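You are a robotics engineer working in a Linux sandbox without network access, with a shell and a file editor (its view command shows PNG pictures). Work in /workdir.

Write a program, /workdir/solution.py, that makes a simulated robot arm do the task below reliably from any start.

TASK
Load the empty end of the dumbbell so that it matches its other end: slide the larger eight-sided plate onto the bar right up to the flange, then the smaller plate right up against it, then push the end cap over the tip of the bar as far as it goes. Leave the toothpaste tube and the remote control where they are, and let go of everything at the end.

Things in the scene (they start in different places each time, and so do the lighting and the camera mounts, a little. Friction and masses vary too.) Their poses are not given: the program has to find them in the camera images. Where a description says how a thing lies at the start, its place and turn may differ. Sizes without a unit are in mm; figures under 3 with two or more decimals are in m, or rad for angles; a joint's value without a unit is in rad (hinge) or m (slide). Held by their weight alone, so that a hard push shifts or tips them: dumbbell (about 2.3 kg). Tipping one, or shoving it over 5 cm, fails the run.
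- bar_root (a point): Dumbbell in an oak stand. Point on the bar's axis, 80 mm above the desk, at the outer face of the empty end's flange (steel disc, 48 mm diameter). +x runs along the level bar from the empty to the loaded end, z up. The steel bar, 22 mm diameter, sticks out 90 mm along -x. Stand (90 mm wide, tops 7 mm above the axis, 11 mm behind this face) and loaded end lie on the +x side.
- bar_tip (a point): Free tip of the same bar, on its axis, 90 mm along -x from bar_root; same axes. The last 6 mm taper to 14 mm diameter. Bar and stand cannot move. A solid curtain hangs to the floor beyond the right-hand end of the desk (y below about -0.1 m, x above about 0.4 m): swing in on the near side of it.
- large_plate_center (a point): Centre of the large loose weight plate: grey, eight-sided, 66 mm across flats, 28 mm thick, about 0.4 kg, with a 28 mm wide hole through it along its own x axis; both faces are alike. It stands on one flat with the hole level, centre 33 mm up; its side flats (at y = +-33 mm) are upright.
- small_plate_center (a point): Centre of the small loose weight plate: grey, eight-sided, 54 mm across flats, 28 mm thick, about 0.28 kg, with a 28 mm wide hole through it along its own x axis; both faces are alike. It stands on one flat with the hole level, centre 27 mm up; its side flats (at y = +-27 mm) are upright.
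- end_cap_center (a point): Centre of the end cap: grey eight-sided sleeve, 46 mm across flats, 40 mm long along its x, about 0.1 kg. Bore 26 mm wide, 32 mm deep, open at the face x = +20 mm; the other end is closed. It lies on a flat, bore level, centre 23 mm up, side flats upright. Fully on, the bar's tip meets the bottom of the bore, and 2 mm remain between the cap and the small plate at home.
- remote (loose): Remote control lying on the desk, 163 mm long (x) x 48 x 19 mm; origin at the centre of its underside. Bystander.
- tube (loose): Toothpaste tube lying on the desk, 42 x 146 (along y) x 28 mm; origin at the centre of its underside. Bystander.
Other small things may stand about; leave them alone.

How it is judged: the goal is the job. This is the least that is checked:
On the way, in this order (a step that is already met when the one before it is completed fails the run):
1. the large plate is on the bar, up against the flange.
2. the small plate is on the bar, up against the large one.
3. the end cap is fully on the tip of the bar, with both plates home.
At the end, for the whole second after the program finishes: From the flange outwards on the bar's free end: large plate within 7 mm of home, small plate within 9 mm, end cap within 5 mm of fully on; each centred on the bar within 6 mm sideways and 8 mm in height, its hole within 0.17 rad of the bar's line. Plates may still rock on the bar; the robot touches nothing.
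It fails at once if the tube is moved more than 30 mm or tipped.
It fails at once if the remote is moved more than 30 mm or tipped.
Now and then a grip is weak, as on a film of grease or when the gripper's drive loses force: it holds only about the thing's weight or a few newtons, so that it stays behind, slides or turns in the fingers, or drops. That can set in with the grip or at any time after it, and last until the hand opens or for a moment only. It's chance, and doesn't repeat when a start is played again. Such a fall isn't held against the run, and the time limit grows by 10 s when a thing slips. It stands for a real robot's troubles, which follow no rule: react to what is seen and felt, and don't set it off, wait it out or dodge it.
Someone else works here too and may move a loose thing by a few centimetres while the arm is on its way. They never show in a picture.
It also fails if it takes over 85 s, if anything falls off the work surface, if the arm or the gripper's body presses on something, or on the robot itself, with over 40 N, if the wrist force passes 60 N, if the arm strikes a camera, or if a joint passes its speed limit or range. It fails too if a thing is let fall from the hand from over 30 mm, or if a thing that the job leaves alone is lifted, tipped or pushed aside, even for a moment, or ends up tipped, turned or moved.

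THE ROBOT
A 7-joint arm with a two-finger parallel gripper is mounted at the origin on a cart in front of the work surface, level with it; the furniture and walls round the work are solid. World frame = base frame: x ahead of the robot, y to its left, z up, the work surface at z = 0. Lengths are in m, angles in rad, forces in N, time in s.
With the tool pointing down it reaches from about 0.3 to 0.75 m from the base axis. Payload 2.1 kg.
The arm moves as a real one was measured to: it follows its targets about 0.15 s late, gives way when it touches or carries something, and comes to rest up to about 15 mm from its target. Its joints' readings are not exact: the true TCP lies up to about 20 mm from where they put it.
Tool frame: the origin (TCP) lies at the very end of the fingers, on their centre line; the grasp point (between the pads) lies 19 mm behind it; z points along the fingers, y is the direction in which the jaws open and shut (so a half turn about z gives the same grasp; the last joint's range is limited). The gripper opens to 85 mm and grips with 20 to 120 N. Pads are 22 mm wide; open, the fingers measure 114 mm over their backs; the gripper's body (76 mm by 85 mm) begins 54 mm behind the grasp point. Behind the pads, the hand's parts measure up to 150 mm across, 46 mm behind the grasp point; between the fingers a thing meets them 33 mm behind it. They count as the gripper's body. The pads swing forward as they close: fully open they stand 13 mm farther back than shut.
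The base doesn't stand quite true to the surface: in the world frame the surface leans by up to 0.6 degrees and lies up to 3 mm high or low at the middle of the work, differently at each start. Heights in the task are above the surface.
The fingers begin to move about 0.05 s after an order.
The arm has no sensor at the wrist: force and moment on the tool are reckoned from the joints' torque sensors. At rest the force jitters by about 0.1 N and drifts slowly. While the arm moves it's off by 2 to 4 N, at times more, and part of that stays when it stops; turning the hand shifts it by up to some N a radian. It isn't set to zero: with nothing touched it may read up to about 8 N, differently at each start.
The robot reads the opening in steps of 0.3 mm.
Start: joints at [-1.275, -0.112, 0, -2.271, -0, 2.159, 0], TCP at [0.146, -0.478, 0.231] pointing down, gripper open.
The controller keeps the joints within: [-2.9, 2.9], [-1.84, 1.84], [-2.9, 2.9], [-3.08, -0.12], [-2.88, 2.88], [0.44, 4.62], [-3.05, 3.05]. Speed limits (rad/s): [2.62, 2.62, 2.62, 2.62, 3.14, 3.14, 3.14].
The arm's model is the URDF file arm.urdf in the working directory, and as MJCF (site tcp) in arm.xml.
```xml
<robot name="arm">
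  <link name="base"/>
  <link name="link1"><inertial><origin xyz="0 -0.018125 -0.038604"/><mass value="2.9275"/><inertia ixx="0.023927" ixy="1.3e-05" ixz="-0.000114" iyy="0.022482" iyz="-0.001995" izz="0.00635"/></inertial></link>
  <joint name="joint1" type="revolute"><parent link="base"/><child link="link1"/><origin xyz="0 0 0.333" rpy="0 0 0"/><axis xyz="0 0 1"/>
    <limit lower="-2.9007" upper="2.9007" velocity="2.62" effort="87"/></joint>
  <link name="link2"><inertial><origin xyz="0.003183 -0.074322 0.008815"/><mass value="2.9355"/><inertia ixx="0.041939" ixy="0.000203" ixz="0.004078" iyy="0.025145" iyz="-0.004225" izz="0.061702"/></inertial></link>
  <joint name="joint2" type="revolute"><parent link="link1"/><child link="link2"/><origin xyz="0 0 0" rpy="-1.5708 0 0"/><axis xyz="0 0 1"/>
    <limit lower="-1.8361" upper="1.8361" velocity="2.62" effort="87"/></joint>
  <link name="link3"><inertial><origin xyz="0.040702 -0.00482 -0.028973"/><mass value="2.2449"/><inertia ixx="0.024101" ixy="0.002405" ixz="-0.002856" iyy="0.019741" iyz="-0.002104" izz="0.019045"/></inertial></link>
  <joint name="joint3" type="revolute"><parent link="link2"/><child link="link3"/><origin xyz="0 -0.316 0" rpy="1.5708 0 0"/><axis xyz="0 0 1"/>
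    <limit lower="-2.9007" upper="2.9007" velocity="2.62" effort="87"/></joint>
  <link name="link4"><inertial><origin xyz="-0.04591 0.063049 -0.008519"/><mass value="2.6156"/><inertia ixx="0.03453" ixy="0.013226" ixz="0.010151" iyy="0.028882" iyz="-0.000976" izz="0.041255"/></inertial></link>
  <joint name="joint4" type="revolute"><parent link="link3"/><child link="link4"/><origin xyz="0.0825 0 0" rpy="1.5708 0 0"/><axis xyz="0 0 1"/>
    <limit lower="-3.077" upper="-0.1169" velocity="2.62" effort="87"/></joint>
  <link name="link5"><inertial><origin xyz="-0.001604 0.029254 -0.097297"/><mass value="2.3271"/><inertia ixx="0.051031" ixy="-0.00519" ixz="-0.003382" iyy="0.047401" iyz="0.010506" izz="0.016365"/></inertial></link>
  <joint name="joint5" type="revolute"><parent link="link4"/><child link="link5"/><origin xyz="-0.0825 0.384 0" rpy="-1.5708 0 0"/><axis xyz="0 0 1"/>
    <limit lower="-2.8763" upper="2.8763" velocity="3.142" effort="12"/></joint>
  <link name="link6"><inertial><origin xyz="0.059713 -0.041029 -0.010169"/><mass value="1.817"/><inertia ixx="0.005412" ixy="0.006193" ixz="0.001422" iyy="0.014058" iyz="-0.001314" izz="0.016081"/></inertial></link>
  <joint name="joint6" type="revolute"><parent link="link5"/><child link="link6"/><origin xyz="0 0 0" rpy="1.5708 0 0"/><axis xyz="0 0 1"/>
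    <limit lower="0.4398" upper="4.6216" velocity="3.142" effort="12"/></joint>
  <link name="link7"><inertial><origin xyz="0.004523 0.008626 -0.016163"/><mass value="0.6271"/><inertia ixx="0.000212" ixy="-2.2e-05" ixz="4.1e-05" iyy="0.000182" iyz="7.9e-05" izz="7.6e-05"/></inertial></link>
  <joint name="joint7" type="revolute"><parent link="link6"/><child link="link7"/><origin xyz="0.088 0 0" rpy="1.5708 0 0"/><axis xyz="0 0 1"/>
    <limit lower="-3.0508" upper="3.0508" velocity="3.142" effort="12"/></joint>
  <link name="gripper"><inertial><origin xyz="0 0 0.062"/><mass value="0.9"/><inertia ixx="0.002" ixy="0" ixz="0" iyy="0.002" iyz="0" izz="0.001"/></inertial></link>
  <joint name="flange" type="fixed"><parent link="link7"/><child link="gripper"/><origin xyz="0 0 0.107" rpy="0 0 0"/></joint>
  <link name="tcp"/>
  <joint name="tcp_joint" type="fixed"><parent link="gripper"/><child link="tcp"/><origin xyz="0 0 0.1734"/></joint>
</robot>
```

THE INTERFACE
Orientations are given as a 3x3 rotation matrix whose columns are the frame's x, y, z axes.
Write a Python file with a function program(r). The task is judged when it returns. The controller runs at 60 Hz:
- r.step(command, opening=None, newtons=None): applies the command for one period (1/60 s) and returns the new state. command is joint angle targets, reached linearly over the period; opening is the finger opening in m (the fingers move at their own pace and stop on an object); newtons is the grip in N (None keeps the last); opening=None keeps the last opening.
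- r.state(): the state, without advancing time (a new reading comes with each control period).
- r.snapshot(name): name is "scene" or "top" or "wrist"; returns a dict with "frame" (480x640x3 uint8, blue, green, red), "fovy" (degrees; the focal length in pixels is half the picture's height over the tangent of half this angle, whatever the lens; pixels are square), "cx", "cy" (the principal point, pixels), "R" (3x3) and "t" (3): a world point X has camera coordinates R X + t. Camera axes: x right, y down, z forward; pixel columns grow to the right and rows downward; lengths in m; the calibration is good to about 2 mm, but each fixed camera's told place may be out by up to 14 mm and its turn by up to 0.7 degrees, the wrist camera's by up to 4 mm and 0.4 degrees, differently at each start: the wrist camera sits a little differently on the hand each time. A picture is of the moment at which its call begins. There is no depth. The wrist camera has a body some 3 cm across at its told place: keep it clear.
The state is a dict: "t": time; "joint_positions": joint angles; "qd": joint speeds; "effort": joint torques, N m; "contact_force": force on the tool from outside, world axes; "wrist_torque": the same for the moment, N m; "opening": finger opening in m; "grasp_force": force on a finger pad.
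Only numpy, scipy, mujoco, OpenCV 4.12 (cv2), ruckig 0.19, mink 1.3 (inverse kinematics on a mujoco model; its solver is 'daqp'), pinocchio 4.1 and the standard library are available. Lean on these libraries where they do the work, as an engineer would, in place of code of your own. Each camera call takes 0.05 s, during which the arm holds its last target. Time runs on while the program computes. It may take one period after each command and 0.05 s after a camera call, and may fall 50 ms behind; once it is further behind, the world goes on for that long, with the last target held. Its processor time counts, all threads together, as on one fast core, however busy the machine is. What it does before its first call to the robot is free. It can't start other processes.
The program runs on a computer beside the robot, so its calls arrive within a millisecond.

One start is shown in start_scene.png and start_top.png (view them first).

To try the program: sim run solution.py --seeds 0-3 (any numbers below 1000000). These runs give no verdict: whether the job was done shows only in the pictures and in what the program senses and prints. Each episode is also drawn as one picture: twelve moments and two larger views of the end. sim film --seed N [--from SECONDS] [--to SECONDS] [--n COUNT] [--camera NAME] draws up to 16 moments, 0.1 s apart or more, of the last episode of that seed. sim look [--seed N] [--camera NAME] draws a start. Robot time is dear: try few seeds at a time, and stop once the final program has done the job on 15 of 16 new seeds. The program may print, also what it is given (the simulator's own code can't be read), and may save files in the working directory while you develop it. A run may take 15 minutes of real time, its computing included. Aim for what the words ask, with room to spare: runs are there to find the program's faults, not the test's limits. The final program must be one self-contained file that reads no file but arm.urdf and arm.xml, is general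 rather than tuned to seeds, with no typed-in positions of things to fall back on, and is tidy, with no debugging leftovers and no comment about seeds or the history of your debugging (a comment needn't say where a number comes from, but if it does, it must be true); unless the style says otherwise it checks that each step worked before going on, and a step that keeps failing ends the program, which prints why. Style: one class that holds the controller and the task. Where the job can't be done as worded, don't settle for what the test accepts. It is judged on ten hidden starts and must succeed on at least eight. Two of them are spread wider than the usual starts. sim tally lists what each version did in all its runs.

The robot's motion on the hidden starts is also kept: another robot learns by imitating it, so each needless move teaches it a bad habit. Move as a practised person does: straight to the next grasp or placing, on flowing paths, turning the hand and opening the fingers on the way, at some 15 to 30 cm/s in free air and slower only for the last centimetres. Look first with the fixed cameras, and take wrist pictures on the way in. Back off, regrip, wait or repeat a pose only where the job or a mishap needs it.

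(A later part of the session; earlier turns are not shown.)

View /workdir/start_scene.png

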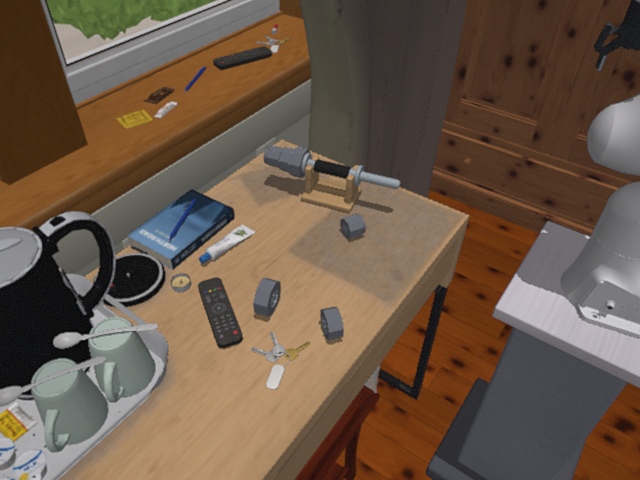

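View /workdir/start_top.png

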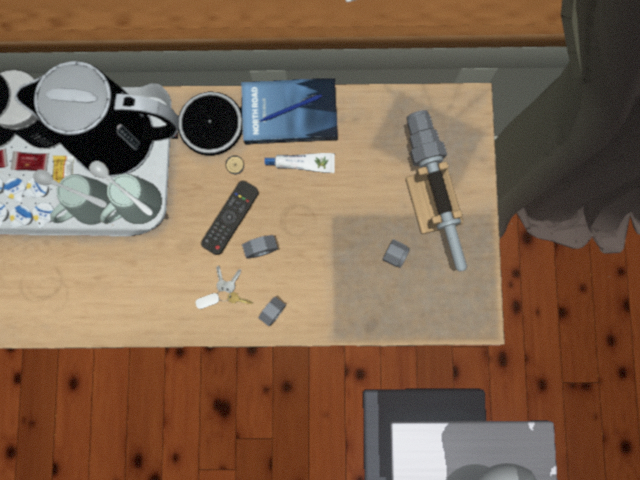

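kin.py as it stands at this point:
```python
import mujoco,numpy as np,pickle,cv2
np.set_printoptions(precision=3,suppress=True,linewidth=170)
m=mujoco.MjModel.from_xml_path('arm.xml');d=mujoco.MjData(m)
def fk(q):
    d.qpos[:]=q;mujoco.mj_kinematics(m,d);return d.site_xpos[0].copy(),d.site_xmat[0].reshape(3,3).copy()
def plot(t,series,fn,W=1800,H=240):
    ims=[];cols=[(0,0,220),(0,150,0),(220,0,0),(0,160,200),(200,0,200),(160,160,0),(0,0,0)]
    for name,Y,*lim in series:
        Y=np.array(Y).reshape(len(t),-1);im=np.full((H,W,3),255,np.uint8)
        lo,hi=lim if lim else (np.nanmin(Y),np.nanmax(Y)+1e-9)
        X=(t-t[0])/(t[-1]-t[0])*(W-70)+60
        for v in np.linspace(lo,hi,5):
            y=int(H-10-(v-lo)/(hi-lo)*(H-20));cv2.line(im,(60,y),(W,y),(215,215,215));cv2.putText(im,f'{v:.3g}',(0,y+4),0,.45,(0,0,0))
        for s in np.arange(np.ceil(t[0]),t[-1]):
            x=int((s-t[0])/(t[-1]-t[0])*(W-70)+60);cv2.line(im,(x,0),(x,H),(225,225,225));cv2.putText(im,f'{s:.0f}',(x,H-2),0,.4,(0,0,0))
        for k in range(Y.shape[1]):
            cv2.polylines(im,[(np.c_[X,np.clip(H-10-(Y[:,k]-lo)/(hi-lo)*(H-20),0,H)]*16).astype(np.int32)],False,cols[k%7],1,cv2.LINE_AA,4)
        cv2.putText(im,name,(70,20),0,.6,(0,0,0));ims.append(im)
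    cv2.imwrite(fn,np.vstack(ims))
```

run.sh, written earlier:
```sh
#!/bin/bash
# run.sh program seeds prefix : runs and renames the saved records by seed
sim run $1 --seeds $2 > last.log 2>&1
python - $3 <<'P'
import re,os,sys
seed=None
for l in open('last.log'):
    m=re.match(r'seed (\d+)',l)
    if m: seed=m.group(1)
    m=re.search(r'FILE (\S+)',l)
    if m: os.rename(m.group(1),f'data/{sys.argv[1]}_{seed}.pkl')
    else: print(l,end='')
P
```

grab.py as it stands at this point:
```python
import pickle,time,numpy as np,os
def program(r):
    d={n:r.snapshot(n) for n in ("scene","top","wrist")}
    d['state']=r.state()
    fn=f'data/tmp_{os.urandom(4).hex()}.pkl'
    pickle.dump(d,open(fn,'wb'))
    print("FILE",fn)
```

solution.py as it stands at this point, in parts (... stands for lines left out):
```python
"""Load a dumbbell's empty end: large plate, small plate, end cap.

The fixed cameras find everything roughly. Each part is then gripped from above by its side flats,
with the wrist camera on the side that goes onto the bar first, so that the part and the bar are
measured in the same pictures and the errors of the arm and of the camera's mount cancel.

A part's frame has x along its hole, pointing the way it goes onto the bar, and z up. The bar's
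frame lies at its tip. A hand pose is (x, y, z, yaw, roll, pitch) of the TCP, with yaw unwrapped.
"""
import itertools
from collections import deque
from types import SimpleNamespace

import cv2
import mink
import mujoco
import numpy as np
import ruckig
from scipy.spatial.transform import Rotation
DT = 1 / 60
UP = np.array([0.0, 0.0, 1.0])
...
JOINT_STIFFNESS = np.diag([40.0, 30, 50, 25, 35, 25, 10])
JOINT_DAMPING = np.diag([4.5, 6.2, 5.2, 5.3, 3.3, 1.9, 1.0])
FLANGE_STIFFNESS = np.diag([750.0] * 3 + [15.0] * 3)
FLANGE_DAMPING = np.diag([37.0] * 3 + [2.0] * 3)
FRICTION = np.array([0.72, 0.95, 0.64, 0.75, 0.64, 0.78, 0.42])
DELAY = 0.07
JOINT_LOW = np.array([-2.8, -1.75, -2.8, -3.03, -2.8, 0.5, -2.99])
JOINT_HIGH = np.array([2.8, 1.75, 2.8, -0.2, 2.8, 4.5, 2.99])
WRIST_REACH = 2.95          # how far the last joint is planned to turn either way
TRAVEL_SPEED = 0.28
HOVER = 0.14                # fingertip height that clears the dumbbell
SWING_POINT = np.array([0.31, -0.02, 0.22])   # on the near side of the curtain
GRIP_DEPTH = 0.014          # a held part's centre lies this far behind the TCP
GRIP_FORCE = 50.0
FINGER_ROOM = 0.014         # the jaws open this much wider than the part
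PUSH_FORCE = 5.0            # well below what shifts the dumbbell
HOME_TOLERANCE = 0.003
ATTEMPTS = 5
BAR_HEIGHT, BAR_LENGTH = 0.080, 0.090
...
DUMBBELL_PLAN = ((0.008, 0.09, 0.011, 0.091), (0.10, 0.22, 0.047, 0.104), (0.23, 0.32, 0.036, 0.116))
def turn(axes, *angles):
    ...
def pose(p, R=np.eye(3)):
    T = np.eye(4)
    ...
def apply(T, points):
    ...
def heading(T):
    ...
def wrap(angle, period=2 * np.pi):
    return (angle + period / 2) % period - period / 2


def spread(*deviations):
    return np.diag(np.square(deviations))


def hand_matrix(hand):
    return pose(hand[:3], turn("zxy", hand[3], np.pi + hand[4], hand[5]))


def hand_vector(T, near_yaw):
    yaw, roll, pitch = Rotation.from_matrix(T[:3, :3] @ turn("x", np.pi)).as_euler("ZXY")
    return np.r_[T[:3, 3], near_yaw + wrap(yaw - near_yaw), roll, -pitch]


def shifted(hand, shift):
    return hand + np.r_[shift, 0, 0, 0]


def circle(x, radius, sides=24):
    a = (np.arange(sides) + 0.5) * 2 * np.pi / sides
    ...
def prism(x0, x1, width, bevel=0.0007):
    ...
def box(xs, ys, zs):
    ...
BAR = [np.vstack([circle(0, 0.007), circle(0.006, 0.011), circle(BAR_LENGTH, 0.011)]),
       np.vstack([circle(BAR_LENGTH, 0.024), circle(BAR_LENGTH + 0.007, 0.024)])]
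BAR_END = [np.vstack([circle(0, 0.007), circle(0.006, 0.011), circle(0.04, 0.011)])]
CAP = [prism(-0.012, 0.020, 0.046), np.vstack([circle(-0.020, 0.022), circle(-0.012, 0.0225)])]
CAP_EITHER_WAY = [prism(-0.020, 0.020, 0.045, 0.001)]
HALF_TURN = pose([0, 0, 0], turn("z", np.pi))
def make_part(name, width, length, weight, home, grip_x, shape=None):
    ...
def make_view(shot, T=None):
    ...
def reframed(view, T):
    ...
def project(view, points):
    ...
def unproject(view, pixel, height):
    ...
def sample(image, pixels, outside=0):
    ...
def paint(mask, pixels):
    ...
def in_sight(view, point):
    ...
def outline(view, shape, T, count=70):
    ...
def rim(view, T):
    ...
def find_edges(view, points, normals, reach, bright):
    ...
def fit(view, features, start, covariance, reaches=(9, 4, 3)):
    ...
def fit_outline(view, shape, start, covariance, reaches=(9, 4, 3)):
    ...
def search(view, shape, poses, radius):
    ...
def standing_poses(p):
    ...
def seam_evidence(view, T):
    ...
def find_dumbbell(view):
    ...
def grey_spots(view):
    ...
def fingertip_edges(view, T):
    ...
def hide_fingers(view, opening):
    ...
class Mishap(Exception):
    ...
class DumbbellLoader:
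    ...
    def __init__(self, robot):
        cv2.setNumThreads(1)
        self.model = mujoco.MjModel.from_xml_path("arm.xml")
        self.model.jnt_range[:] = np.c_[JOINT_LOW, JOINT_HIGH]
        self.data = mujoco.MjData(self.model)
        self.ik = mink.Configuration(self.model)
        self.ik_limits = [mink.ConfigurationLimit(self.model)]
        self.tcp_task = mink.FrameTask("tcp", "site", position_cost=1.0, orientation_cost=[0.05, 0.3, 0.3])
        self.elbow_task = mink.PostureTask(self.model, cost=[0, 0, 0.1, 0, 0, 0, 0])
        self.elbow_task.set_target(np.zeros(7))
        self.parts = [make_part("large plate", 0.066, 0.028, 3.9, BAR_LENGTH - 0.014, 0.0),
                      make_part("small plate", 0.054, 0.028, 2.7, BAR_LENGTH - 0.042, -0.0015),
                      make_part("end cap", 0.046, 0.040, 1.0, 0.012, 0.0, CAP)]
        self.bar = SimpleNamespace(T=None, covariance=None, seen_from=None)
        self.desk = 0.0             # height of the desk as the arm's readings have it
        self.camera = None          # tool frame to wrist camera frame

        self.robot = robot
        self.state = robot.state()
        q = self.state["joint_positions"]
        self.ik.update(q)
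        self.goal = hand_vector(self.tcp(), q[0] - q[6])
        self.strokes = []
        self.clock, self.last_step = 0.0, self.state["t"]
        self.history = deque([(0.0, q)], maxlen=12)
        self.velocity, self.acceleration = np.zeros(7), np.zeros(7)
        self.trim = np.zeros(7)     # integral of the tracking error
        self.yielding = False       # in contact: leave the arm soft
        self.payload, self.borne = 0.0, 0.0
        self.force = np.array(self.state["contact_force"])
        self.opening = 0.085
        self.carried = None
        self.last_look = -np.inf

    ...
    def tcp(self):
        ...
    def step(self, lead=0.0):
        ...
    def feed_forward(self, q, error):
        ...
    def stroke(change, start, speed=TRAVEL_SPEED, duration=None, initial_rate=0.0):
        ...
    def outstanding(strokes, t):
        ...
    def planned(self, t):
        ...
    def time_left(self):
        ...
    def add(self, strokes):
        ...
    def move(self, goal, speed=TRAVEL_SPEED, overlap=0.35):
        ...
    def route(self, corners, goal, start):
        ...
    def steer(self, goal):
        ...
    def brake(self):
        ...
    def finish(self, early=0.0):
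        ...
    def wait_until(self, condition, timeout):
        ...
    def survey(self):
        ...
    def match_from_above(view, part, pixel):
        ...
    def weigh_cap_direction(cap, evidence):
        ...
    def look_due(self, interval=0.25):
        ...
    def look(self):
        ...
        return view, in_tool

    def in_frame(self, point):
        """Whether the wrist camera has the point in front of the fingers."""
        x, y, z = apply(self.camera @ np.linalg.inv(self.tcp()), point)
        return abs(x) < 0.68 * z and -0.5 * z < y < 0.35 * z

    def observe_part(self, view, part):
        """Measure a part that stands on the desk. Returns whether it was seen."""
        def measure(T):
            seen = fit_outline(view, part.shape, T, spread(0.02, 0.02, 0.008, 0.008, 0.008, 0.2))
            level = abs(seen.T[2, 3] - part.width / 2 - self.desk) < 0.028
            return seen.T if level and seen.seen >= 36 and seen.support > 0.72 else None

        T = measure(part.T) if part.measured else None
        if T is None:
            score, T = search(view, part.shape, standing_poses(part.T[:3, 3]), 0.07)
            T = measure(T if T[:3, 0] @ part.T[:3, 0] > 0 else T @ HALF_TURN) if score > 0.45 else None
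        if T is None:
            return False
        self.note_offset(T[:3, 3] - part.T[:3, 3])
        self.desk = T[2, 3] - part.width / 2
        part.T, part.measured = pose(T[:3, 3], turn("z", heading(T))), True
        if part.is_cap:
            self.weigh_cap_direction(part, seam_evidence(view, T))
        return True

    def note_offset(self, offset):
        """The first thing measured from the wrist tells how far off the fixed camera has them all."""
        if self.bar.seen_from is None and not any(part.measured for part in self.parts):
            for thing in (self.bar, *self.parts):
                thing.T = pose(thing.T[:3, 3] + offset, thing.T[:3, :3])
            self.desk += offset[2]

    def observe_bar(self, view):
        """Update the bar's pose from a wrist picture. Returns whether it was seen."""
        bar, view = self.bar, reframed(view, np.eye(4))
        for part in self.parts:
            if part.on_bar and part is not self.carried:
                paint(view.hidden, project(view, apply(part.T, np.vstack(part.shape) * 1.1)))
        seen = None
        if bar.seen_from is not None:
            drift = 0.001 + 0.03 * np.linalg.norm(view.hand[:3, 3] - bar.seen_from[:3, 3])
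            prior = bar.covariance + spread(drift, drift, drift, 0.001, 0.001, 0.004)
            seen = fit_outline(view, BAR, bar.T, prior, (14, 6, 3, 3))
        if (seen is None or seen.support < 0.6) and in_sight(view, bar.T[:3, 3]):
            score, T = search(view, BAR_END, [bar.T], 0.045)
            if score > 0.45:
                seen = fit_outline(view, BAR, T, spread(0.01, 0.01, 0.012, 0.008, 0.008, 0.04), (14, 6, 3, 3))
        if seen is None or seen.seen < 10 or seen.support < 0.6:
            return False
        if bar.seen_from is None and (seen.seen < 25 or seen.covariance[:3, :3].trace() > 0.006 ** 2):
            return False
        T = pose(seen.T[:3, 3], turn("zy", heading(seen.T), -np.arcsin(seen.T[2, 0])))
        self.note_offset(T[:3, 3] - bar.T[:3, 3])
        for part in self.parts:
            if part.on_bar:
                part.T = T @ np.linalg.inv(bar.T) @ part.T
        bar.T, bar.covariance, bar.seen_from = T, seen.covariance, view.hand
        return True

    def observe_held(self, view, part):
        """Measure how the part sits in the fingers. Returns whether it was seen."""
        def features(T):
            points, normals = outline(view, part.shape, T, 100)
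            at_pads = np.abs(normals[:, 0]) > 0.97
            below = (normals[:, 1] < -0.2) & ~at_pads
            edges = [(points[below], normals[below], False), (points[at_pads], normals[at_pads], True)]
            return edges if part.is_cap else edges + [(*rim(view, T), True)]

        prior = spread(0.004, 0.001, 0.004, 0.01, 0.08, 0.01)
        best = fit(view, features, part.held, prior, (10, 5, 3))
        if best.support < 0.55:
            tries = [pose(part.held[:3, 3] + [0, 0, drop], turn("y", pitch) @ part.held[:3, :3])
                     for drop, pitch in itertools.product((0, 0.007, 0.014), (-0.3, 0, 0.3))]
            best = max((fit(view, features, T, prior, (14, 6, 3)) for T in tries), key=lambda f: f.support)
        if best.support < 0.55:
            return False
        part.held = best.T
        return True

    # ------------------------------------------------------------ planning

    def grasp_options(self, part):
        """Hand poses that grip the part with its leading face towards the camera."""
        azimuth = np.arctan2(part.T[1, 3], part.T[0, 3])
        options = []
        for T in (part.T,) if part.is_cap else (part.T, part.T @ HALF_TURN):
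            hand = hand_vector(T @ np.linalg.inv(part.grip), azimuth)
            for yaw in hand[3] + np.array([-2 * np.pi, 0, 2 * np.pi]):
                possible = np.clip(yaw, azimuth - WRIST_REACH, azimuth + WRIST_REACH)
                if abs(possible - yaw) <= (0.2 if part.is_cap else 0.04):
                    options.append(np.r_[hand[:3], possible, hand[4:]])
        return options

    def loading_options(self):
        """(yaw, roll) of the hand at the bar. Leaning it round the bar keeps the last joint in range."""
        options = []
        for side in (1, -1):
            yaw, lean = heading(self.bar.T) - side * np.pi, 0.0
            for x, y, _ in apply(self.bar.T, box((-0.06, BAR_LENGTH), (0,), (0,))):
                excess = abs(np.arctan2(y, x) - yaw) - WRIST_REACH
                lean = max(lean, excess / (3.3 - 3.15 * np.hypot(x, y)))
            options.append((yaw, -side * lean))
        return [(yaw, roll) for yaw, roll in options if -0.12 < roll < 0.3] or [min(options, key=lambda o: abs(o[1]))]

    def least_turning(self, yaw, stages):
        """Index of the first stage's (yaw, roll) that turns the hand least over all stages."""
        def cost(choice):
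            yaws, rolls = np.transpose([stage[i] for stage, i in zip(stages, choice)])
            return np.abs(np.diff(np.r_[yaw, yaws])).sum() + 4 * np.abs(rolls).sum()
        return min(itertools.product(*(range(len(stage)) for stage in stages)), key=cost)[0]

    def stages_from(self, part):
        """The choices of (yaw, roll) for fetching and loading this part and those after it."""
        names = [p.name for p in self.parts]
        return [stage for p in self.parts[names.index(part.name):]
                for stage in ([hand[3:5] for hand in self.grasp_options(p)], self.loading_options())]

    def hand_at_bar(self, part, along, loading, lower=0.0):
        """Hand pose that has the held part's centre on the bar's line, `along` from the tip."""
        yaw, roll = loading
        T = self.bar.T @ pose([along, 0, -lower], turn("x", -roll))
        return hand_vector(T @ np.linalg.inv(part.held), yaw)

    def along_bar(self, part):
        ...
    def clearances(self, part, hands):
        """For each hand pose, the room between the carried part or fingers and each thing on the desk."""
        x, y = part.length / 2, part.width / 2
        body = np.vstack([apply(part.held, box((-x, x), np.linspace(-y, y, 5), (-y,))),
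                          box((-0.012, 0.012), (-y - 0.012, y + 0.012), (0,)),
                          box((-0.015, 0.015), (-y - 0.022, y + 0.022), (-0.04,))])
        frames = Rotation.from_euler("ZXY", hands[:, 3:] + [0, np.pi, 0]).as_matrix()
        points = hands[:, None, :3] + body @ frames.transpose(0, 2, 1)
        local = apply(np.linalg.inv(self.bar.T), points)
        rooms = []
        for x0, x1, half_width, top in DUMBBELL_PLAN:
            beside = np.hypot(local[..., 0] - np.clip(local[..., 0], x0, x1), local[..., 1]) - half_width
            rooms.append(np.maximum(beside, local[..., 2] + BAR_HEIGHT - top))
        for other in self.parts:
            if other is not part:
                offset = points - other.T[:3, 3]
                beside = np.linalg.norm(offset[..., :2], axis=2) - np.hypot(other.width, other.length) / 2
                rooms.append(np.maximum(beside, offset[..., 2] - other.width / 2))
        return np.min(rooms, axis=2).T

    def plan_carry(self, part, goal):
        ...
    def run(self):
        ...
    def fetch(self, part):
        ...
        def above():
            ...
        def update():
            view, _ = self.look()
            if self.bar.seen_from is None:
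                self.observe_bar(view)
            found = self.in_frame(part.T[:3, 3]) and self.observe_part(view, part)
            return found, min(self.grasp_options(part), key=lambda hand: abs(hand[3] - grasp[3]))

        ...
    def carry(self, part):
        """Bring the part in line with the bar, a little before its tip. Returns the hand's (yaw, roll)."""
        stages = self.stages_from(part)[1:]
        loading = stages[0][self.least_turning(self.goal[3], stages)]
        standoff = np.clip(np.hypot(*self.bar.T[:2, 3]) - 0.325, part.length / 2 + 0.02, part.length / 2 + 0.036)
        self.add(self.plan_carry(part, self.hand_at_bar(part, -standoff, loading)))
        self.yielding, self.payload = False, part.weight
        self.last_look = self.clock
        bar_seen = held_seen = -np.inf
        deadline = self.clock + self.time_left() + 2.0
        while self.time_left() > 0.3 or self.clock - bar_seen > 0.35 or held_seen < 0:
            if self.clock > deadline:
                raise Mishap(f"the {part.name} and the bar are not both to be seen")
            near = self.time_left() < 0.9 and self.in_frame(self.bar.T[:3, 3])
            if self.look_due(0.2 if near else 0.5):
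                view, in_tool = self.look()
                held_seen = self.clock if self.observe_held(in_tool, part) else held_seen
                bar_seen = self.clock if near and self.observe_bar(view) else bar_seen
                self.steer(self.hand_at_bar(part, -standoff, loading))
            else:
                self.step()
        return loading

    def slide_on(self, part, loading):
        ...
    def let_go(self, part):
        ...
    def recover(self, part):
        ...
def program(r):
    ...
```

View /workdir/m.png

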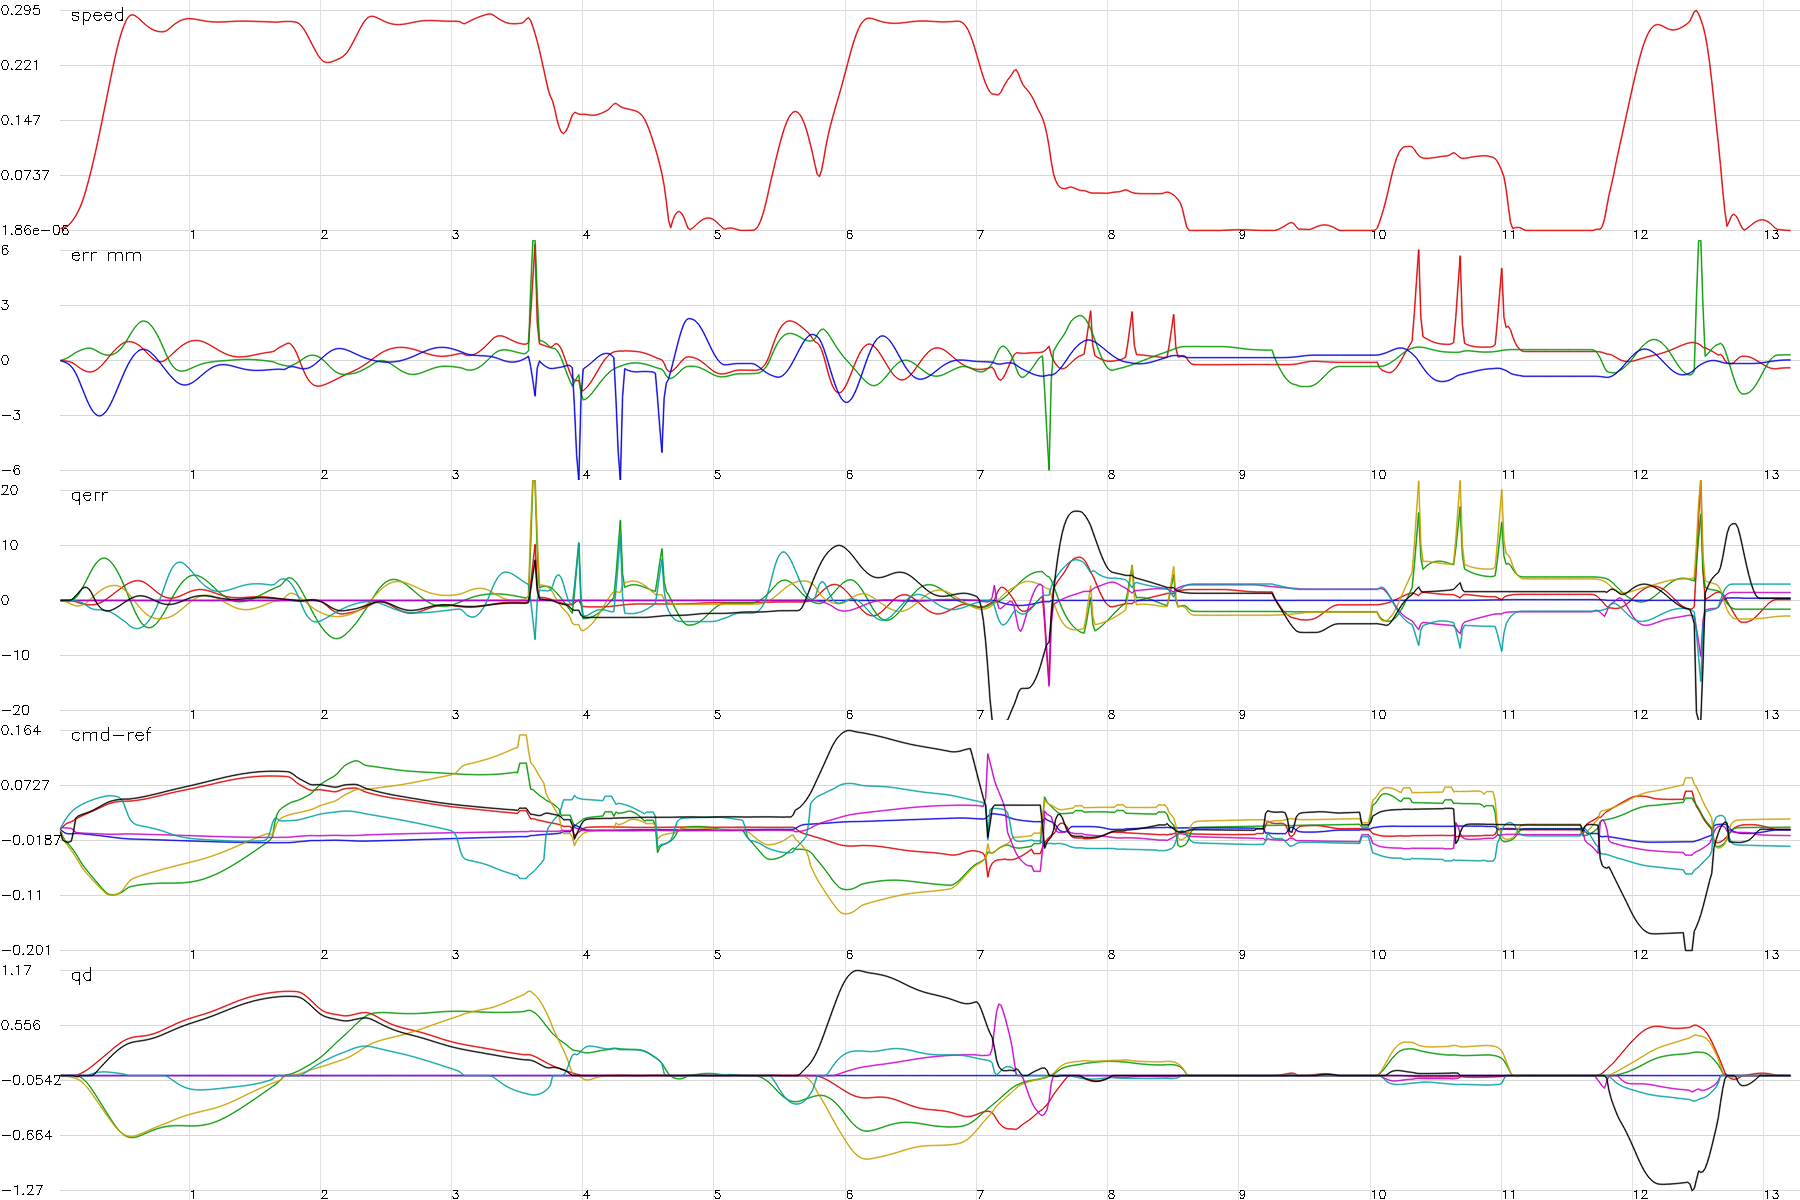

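```bash
cd /workdir; cat > ed.py <<'E'
def edit(pairs,fn='solution.py'):
    s=open(fn).read()
    for a,b in pairs:
        assert s.count(a)==1,(s.count(a),a)
        s=s.replace(a,b)
    open(fn,'w').write(s)
def between(a,b,new,fn='solution.py'):
    s=open(fn).read();i=s.index(a);j=s.index(b,i);open(fn,'w').write(s[:i]+new+s[j:])
E
python - <<'E'
from ed import *
edit([("A hand pose is (x, y, z, yaw, roll, pitch) of the TCP, with yaw unwrapped.","A hand pose is (x, y, z, twist, roll, pitch) of the TCP; twist is the hand's\nheading less the TCP's azimuth, so it is nearly the opposite of the last joint's angle."),
("q[0] - q[6])","-q[6])"),
('''        frames = Rotation.from_euler("ZXY", hands[:, 3:] + [0, np.pi, 0]).as_matrix()
        points = hands[:, None, :3] + body @ frames.transpose(0, 2, 1)
''','''        points = np.array([apply(hand_matrix(hand), body) for hand in hands])
'''),
("Returns the hand's (yaw, roll)","Returns the hand's (twist, roll)"),
("choices of (yaw, roll)","choices of (twist, roll)"),
("        yaw, roll = loading","        twist, roll = loading"),("part.held), yaw)","part.held), twist)"),
])
between("def hand_matrix","def shifted",'''def azimuth(p):
    return np.arctan2(p[1], p[0])


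def hand_matrix(hand):
    return pose(hand[:3], turn("zxy", hand[3] + azimuth(hand), np.pi + hand[4], hand[5]))


def hand_vector(T, near_twist):
    yaw, roll, pitch = Rotation.from_matrix(T[:3, :3] @ turn("x", np.pi)).as_euler("ZXY")
    return np.r_[T[:3, 3], near_twist + wrap(yaw - azimuth(T[:3, 3]) - near_twist), roll, -pitch]


''')
between("    def grasp_options","    def stages_from",'''    def grasp_options(self, part):
        """Hand poses that grip the part with its leading face towards the camera."""
        options = []
        for T in (part.T,) if part.is_cap else (part.T, part.T @ HALF_TURN):
            hand = hand_vector(T @ np.linalg.inv(part.grip), 0.0)
            for twist in hand[3] + np.array([-2 * np.pi, 0, 2 * np.pi]):
                if abs(twist) <= (np.pi + 0.05 if part.is_cap else WRIST_REACH + 0.08):
                    options.append(np.r_[hand[:3], np.clip(twist, -WRIST_REACH, WRIST_REACH), hand[4:]])
        return options

    def loading_options(self):
        """(twist, roll) of the hand at the bar. Leaning it round the bar keeps the last joint in range."""
        ends = apply(self.bar.T, box((-0.06, BAR_LENGTH), (0,), (0,)))
        options = []
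        for side in (1, -1):
            twists = heading(self.bar.T) - side * np.pi - azimuth(ends.T)
            twist_per_lean = 3.3 - 3.15 * np.hypot(*ends[:, :2].T)
            options.append((twists[0], -side * max(0.0, *(np.abs(twists) - WRIST_REACH) / twist_per_lean)))
        # The hand leans only a little towards the curtain.
        return [o for o in options if -0.12 < o[1] < 0.3] or [min(options, key=lambda o: abs(o[1]))]

    @staticmethod
    def least_turning(twist, stages):
        """Index of the first stage's (twist, roll) that turns the hand least over all stages."""
        def cost(choice):
            twists, rolls = np.transpose([stage[i] for stage, i in zip(stages, choice)])
            return np.abs(np.diff(np.r_[twist, twists])).sum() + 4 * np.abs(rolls).sum()
        return min(itertools.product(*(range(len(stage)) for stage in stages)), key=cost)[0]

''')
E
cat > devtail.py <<'E'

import pickle,os,time,traceback
class Proxy:
    def __init__(s,r): s.r=r;s.log=[];s.pics=[];s.L=None;s.ev=[]
    def state(s): return s.r.state()
    def step(s,c,o=None,n=None):
        st=s.r.step(c,o,n);s.log.append((np.array(c),st,s.L.history[-1][1],s.L.yielding));return st
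    def snapshot(s,n):
        st=s.r.state();p=s.r.snapshot(n);s.pics.append(dict(name=n,shot=p,state=st,marks=[]));return p
def program(r):
    np.set_printoptions(precision=1,suppress=True,linewidth=200)
    P=Proxy(r);K=DumbbellLoader;G=globals();fit0=G['fit'];last=[None]
    def fit1(view,features,*a,**k):
        f=fit0(view,features,*a,**k);last[0]=f
        if P.pics and len(P.pics)>3: P.pics[-1]['marks'].append((np.vstack([project(view,x[0]) for x in features(f.T)]),f.support,view.hidden))
        return f
    G['fit']=fit1
    def wrapm(name):
        f=getattr(K,name)
        def g(s,*a,**k):
            t0=time.process_time();last[0]=None
            if not name.startswith('observe'): P.ev.append(f"{s.state['t']:.2f} == {name} {a[0].name if a else ''} goal {s.goal[:3]*1000} {s.goal[3:]*57.3}")
            out=f(s,*a,**k)
            if name.startswith('observe'):
                T=s.bar.T if name=='observe_bar' else a[1].held if name=='observe_held' else a[1].T
                e=Rotation.from_matrix(T[:3,:3]@(turn('y',np.pi) if name=='observe_held' else np.eye(3))).as_euler('ZYX')
                l=last[0];rel=''
                if name=='observe_bar' and s.carried: rel=f" rel {(np.linalg.inv(s.bar.T)@a[0].hand@s.carried.held)[:3,3]*1000}"
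                if name=='observe_part' and a[1].is_cap: rel=f" ev {a[1].evidence:.3f}"
                P.ev.append(f"{s.state['t']:.2f} #{len(P.pics)-1} {name[8:]} {out} {T[:3,3]*1000} {e*57.3} "+(f"sup {l.support:.2f}/{l.seen}" if l else '')+f" {1000*(time.process_time()-t0):.0f}ms"+rel)
            return out
        setattr(K,name,g)
    for n in list(vars(K)):
        if n.startswith('observe') or n in('fetch','carry','slide_on','let_go','recover','set_down','stand_up','relocate','regrip'): wrapm(n)
    L=K(P);P.L=L
    try: L.run();print('DONE',round(L.state['t'],1))
    except RuntimeError as e: print('Stopped',e)
    except Exception: print(traceback.format_exc())
    finally:
        for p in P.pics: p['marks']=[(a,b,np.packbits(c)) for a,b,c in p['marks'][-4:]]
        fn=f'data/tmp_{os.urandom(4).hex()}.pkl';pickle.dump((P.log,P.pics,P.ev),open(fn,'wb'));print("FILE",fn)
E
cat > dev.sh <<'E'
cat solution.py devtail.py > dev.py; ./run.sh dev.py $1 r
E
cat > show.py <<'E'
from kin import *
import sys
log,pics,ev=pickle.load(open(f'data/r_{sys.argv[1]}.pkl','rb'))
mode=sys.argv[2]
if 'e' in mode: print('\n'.join(ev))
if 'p' in mode:
    a,b=(float(x) for x in sys.argv[3:5]) if len(sys.argv)>4 else (0,999)
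    log=[l for l in log if a<=l[1]['t']<=b]
    t=np.array([l[1]['t'] for l in log]);Q=np.array([l[1]['joint_positions'] for l in log]);R=np.array([l[2] for l in log])
    Rd=np.array([np.interp(t-.07,t,R[:,j]) for j in range(7)]).T
    P=np.array([fk(q)[0] for q in Q]);Pd=np.array([fk(q)[0] for q in Rd])
    print('late steps',[(round(t[i],2),round(x,3)) for i,x in enumerate(np.diff(t)) if x>0.07 or 0.02<x<0.06])
    plot(t,[('speed',np.linalg.norm(np.gradient(P,t,axis=0),axis=1)),('err mm',(P-Pd)*1000,-6,6),('z',P[:,2]),('q5,q7',Q[:,[4,6]]),('F',[l[1]['contact_force'] for l in log],-15,15),('open',[[l[1]['opening']*1000,l[1]['grasp_force'],l[3]*10] for l in log])],'m.png',H=200)
if 'i' in mode:
    ims=[]
    for i in eval(sys.argv[3]):
        p=pics[i];im=p['shot']['frame'].copy()
        for pts,sup,h in p['marks']:
            h=np.unpackbits(h).reshape(480,640);cv2.drawContours(im,cv2.findContours(h,cv2.RETR_LIST,cv2.CHAIN_APPROX_SIMPLE)[0],-1,(255,120,0))
            for q in pts: cv2.circle(im,tuple((np.clip(q,-999,999)*16).astype(int)),14,(0,255,0) if sup>.6 else (0,0,255),-1,cv2.LINE_AA,4)
        cv2.putText(im,f"{i} t={p['state']['t']:.2f}",(5,20),0,.6,(255,0,0),2);ims.append(im)
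    while len(ims)%3: ims.append(im*0)
    cv2.imwrite('m2.png',np.vstack([np.hstack(ims[i:i+3]) for i in range(0,len(ims),3)]))
E
bash dev.sh 0; python show.py 0 ep
```

View /workdir/m.png

```text
seed 0: ran (26.49 s, 0.33 s of it while the program computed)
  peaks (forces smoothed over 0.04 s; joint_speed as a share of its limit): {'wrist_N': 9.56, 'joint_speed': 0.71}
  printed:
    DONE 25.1
seed 0 drawn, picture: /workdir/pics/film_30_0.png
1 run
0.15 == fetch large plate goal [ 145.7 -478.2  229.8] [-0.   0.  -0.2]
2.73 #3 bar False [402.7 146.6  80. ] [0.5 0.  0. ] sup 0.86/29 7ms
2.99 #4 bar True [409.3 142.5  91.7] [ 0.7 -0.1  0. ] sup 0.94/34 6ms
3.59 #5 part True [520.3 396.6  46.3] [119.4   0.    0. ] sup 1.00/36 11ms
3.86 #6 part True [520.1 397.5  43.9] [119.6   0.    0. ] sup 0.98/62 2ms
4.12 #7 part True [519.2 396.8  43.1] [119.2   0.    0. ] sup 1.00/70 2ms
4.39 #8 part True [517.9 397.3  43.2] [119.4   0.    0. ] sup 1.00/70 6ms
5.33 == carry large plate goal [517.9 397.3  29.2] [81.9  0.   0. ]
5.89 #9 held True [  2.2   0.3 -13.2] [-0.1 -1.  -0.2] sup 0.90/99 10ms
6.41 #10 held True [  2.3   0.3 -13.1] [-0.1 -1.  -0.3] sup 0.89/99 10ms
6.84 #11 held True [  2.3   0.2 -13.2] [-0.2 -1.  -0.3] sup 0.88/99 9ms
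6.84 #11 bar True [408.6 147.3  89.2] [-0.2 -0.5  0. ] sup 1.00/31 8ms rel [ -4.9 125.8  40.5]
7.06 #12 held True [  2.3   0.3 -13.3] [-0.3 -1.1 -0.4] sup 0.89/99 10ms
7.06 #12 bar True [407.7 147.5  88.7] [-0.2 -0.5 -0. ] sup 1.00/29 12ms rel [-38.2  87.4  40.4]
7.28 #13 held True [  2.3   0.3 -13.3] [-0.2 -1.1 -0.5] sup 0.90/99 12ms
7.28 #13 bar True [406.9 147.6  88.2] [-0.1 -0.5 -0. ] sup 1.00/28 8ms rel [-51.5  55.5  27.5]
7.36 == slide_on large plate goal [359.1 147.3  74.5] [157.4   0.5   0.6]
7.49 #14 held True [  2.3   0.3 -13.2] [-0.2 -1.1 -0.5] sup 0.90/99 8ms
7.49 #14 bar True [406.5 148.   89.8] [ 0.1 -0.6  0. ] sup 1.00/24 8ms rel [-48.9  11.7   3.7]
7.71 #15 held True [  2.3   0.3 -13.3] [-0.2 -1.1 -0.5] sup 0.89/99 7ms
7.71 #15 bar True [406.4 147.5  90.1] [ 0.3 -0.7  0. ] sup 1.00/26 12ms rel [-44.8   2.6  -0.4]
7.92 #16 held True [  2.3   0.3 -13.3] [-0.2 -1.1 -0.5] sup 0.90/99 12ms
7.92 #16 bar True [406.5 147.1  90.3] [ 0.4 -0.7  0. ] sup 1.00/31 12ms rel [-33.2   1.7   1.5]
8.14 #17 held True [  2.3   0.3 -13.2] [-0.2 -1.1 -0.6] sup 0.76/99 8ms
8.14 #17 bar True [406.5 146.8  90.2] [ 0.5 -0.8  0. ] sup 1.00/30 12ms rel [-22.4  -0.3  -1. ]
8.56 #18 bar True [407.3 146.2  89.7] [ 0.5 -0.8  0. ] sup 0.83/46 8ms rel [-1.6  0.7  0.8]
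8.97 #19 bar False [407.3 146.2  89.7] [ 0.5 -0.8  0. ] sup 0.57/28 8ms rel [41.2  0.4  0.1]
9.79 == let_go large plate goal [489.5 146.4  76.1] [163.6   0.6   0.3]
10.51 == fetch small plate goal [489.9 147.2 151.1] [163.6   0.6   0.3]
10.99 #21 part False [438.  281.   38.7] [96.5 -0.  -0. ]  6ms
11.26 #22 part True [439.6 283.3  32.7] [96.6  0.   0. ] sup 1.00/58 15ms
11.53 #23 part True [439.9 283.5  33.3] [96.8  0.   0. ] sup 1.00/70 6ms
11.79 #24 part True [439.9 283.7  33.3] [96.7  0.   0. ] sup 1.00/70 6ms
12.06 #25 part True [439.8 283.9  33.7] [96.7  0.   0. ] sup 0.99/70 4ms
12.32 #26 part True [438.4 284.6  34.5] [96.9  0.   0. ] sup 0.97/70 1ms
13.21 == carry small plate goal [438.2 286.1  20.5] [63.7  0.   0. ]
13.78 #27 held True [ -0.6   0.3 -13.3] [-0.  -0.3 -0.2] sup 0.92/102 11ms
14.29 #28 held True [ -0.5   0.3 -13.3] [-0.1 -0.3 -0.3] sup 0.93/102 9ms
14.51 #29 held True [ -0.5   0.2 -13.4] [-0.1 -0.3 -0.4] sup 0.93/102 8ms
14.51 #29 bar True [406.4 147.4  87.6] [ 0.4 -0.9 -0. ] sup 1.00/15 12ms rel [-37.2  84.9   3.3]
14.72 #30 held True [ -0.4   0.3 -13.3] [-0.2 -0.3 -0.4] sup 0.94/102 11ms
14.72 #30 bar True [406.  148.3  87.9] [ 0.4 -0.9  0. ] sup 1.00/19 12ms rel [-51.9  43.5  -0.3]
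14.82 == slide_on small plate goal [355.7 147.6  73.9] [157.7   0.4  -0.6]
14.94 #31 held True [ -0.5   0.3 -13.3] [-0.2 -0.3 -0.5] sup 0.93/103 4ms
14.94 #31 bar True [405.9 148.3  89.4] [ 0.4 -0.9 -0. ] sup 1.00/20 8ms rel [-48.8  18.9  -2. ]
15.16 #32 held True [ -0.5   0.3 -13.3] [-0.2 -0.3 -0.6] sup 0.93/103 10ms
15.16 #32 bar True [406.1 147.9  89.8] [ 0.4 -0.9  0. ] sup 1.00/22 8ms rel [-46.5  -1.1  -2.5]
15.38 #33 held True [ -0.4   0.3 -13.3] [-0.2 -0.3 -0.6] sup 0.93/103 6ms
15.38 #33 bar True [406.3 147.5  89.9] [ 0.4 -0.9 -0. ] sup 1.00/24 8ms rel [-33.4   2.7   1.2]
15.59 #34 held True [ -0.5   0.3 -13.4] [-0.2 -0.4 -0.7] sup 0.83/103 8ms
15.59 #34 bar True [406.4 147.2  89.9] [ 0.4 -0.9  0. ] sup 1.00/22 12ms rel [-23.7  -0.6  -0.4]
16.01 #35 bar True [406.8 146.6  89.9] [ 0.5 -0.9  0. ] sup 1.00/15 11ms rel [-2.2  1.   0.4]
16.99 == let_go small plate goal [458.5 146.6  75.9] [162.6   0.7  -0.5]
17.71 == fetch end cap goal [457.8 147.5 150.9] [162.6   0.7  -0.5]
18.14 #37 part False [617.7 256.5  34.7] [-59.2  -0.   -0. ] sup 1.00/35 17ms ev 0.065
18.41 #38 part True [620.6 259.   31.7] [-58.   0.   0.] sup 1.00/45 16ms ev 0.118
18.68 #39 part True [620.2 257.2  31.4] [-58.1   0.    0. ] sup 1.00/44 8ms ev 0.107
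18.94 #40 part True [619.4 256.3  31.9] [-58.   0.   0.] sup 1.00/44 6ms ev 0.125
19.21 #41 part True [618.  257.3  32.2] [-58.   0.   0.] sup 1.00/44 4ms ev 0.119
20.04 == carry end cap goal [618.  257.3  18.2] [99.4  0.   0. ]
20.61 #42 held True [  3.2   0.2 -12.2] [ 0.  -0.3 -0. ] sup 0.81/42 6ms
21.12 #43 held True [  3.5   0.2 -12.1] [-0.  -0.7  0. ] sup 0.81/42 8ms
21.64 #44 held True [  3.4   0.2 -12.1] [-0.1 -0.6  0.1] sup 0.86/42 8ms
21.86 #45 held True [  3.3   0.2 -12.3] [-0.1 -0.7  0.1] sup 0.81/42 9ms
21.86 #45 bar True [407.5 147.   88.2] [ 0.5 -0.9  0. ] sup 1.00/13 8ms rel [-27.3  83.9  40.9]
22.07 #46 held True [  3.3   0.2 -12.3] [-0.  -0.2  0.1] sup 0.83/42 8ms
22.07 #46 bar True [407.  147.4  87.5] [ 0.5 -0.9  0. ] sup 1.00/14 8ms rel [-55.9  63.1  34.9]
22.23 == slide_on end cap goal [354.5 146.8  74.4] [158.   -0.1  -0.7]
22.29 #47 held True [  3.3   0.2 -12.3] [-0.  -0.3  0.1] sup 0.83/42 8ms
22.29 #47 bar True [406.2 148.1  88.6] [ 0.5 -0.9  0. ] sup 1.00/13 8ms rel [-53.9  21.7   8.6]
22.51 #48 held True [  3.3   0.3 -12.4] [-0.  -0.5  0.1] sup 0.81/42 8ms
22.51 #48 bar True [406.1 147.9  89.5] [ 0.4 -0.9  0. ] sup 1.00/12 12ms rel [-53.7   1.6  -2. ]
22.73 #49 held True [  3.2   0.3 -12.3] [ 0.1 -0.1  0.1] sup 0.81/42 8ms
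22.73 #49 bar True [406.2 147.5  89.7] [ 0.4 -0.9  0. ] sup 1.00/13 12ms rel [-42.4   2.1   1.9]
22.94 #50 held True [  3.2   0.3 -12.4] [ 0.1 -0.1  0.1] sup 0.83/42 10ms
22.94 #50 bar True [406.2 147.3  89.6] [ 0.4 -0.9 -0. ] sup 1.00/12 8ms rel [-32.2  -1.3  -0.5]
23.38 #51 bar False [406.2 147.3  89.6] [ 0.4 -0.9 -0. ] sup 1.00/1 8ms rel [-11.   -0.3  -0.9]
24.11 == let_go end cap goal [425.6 147.2  76. ] [161.4  -0.1  -0.8]
late steps []
```

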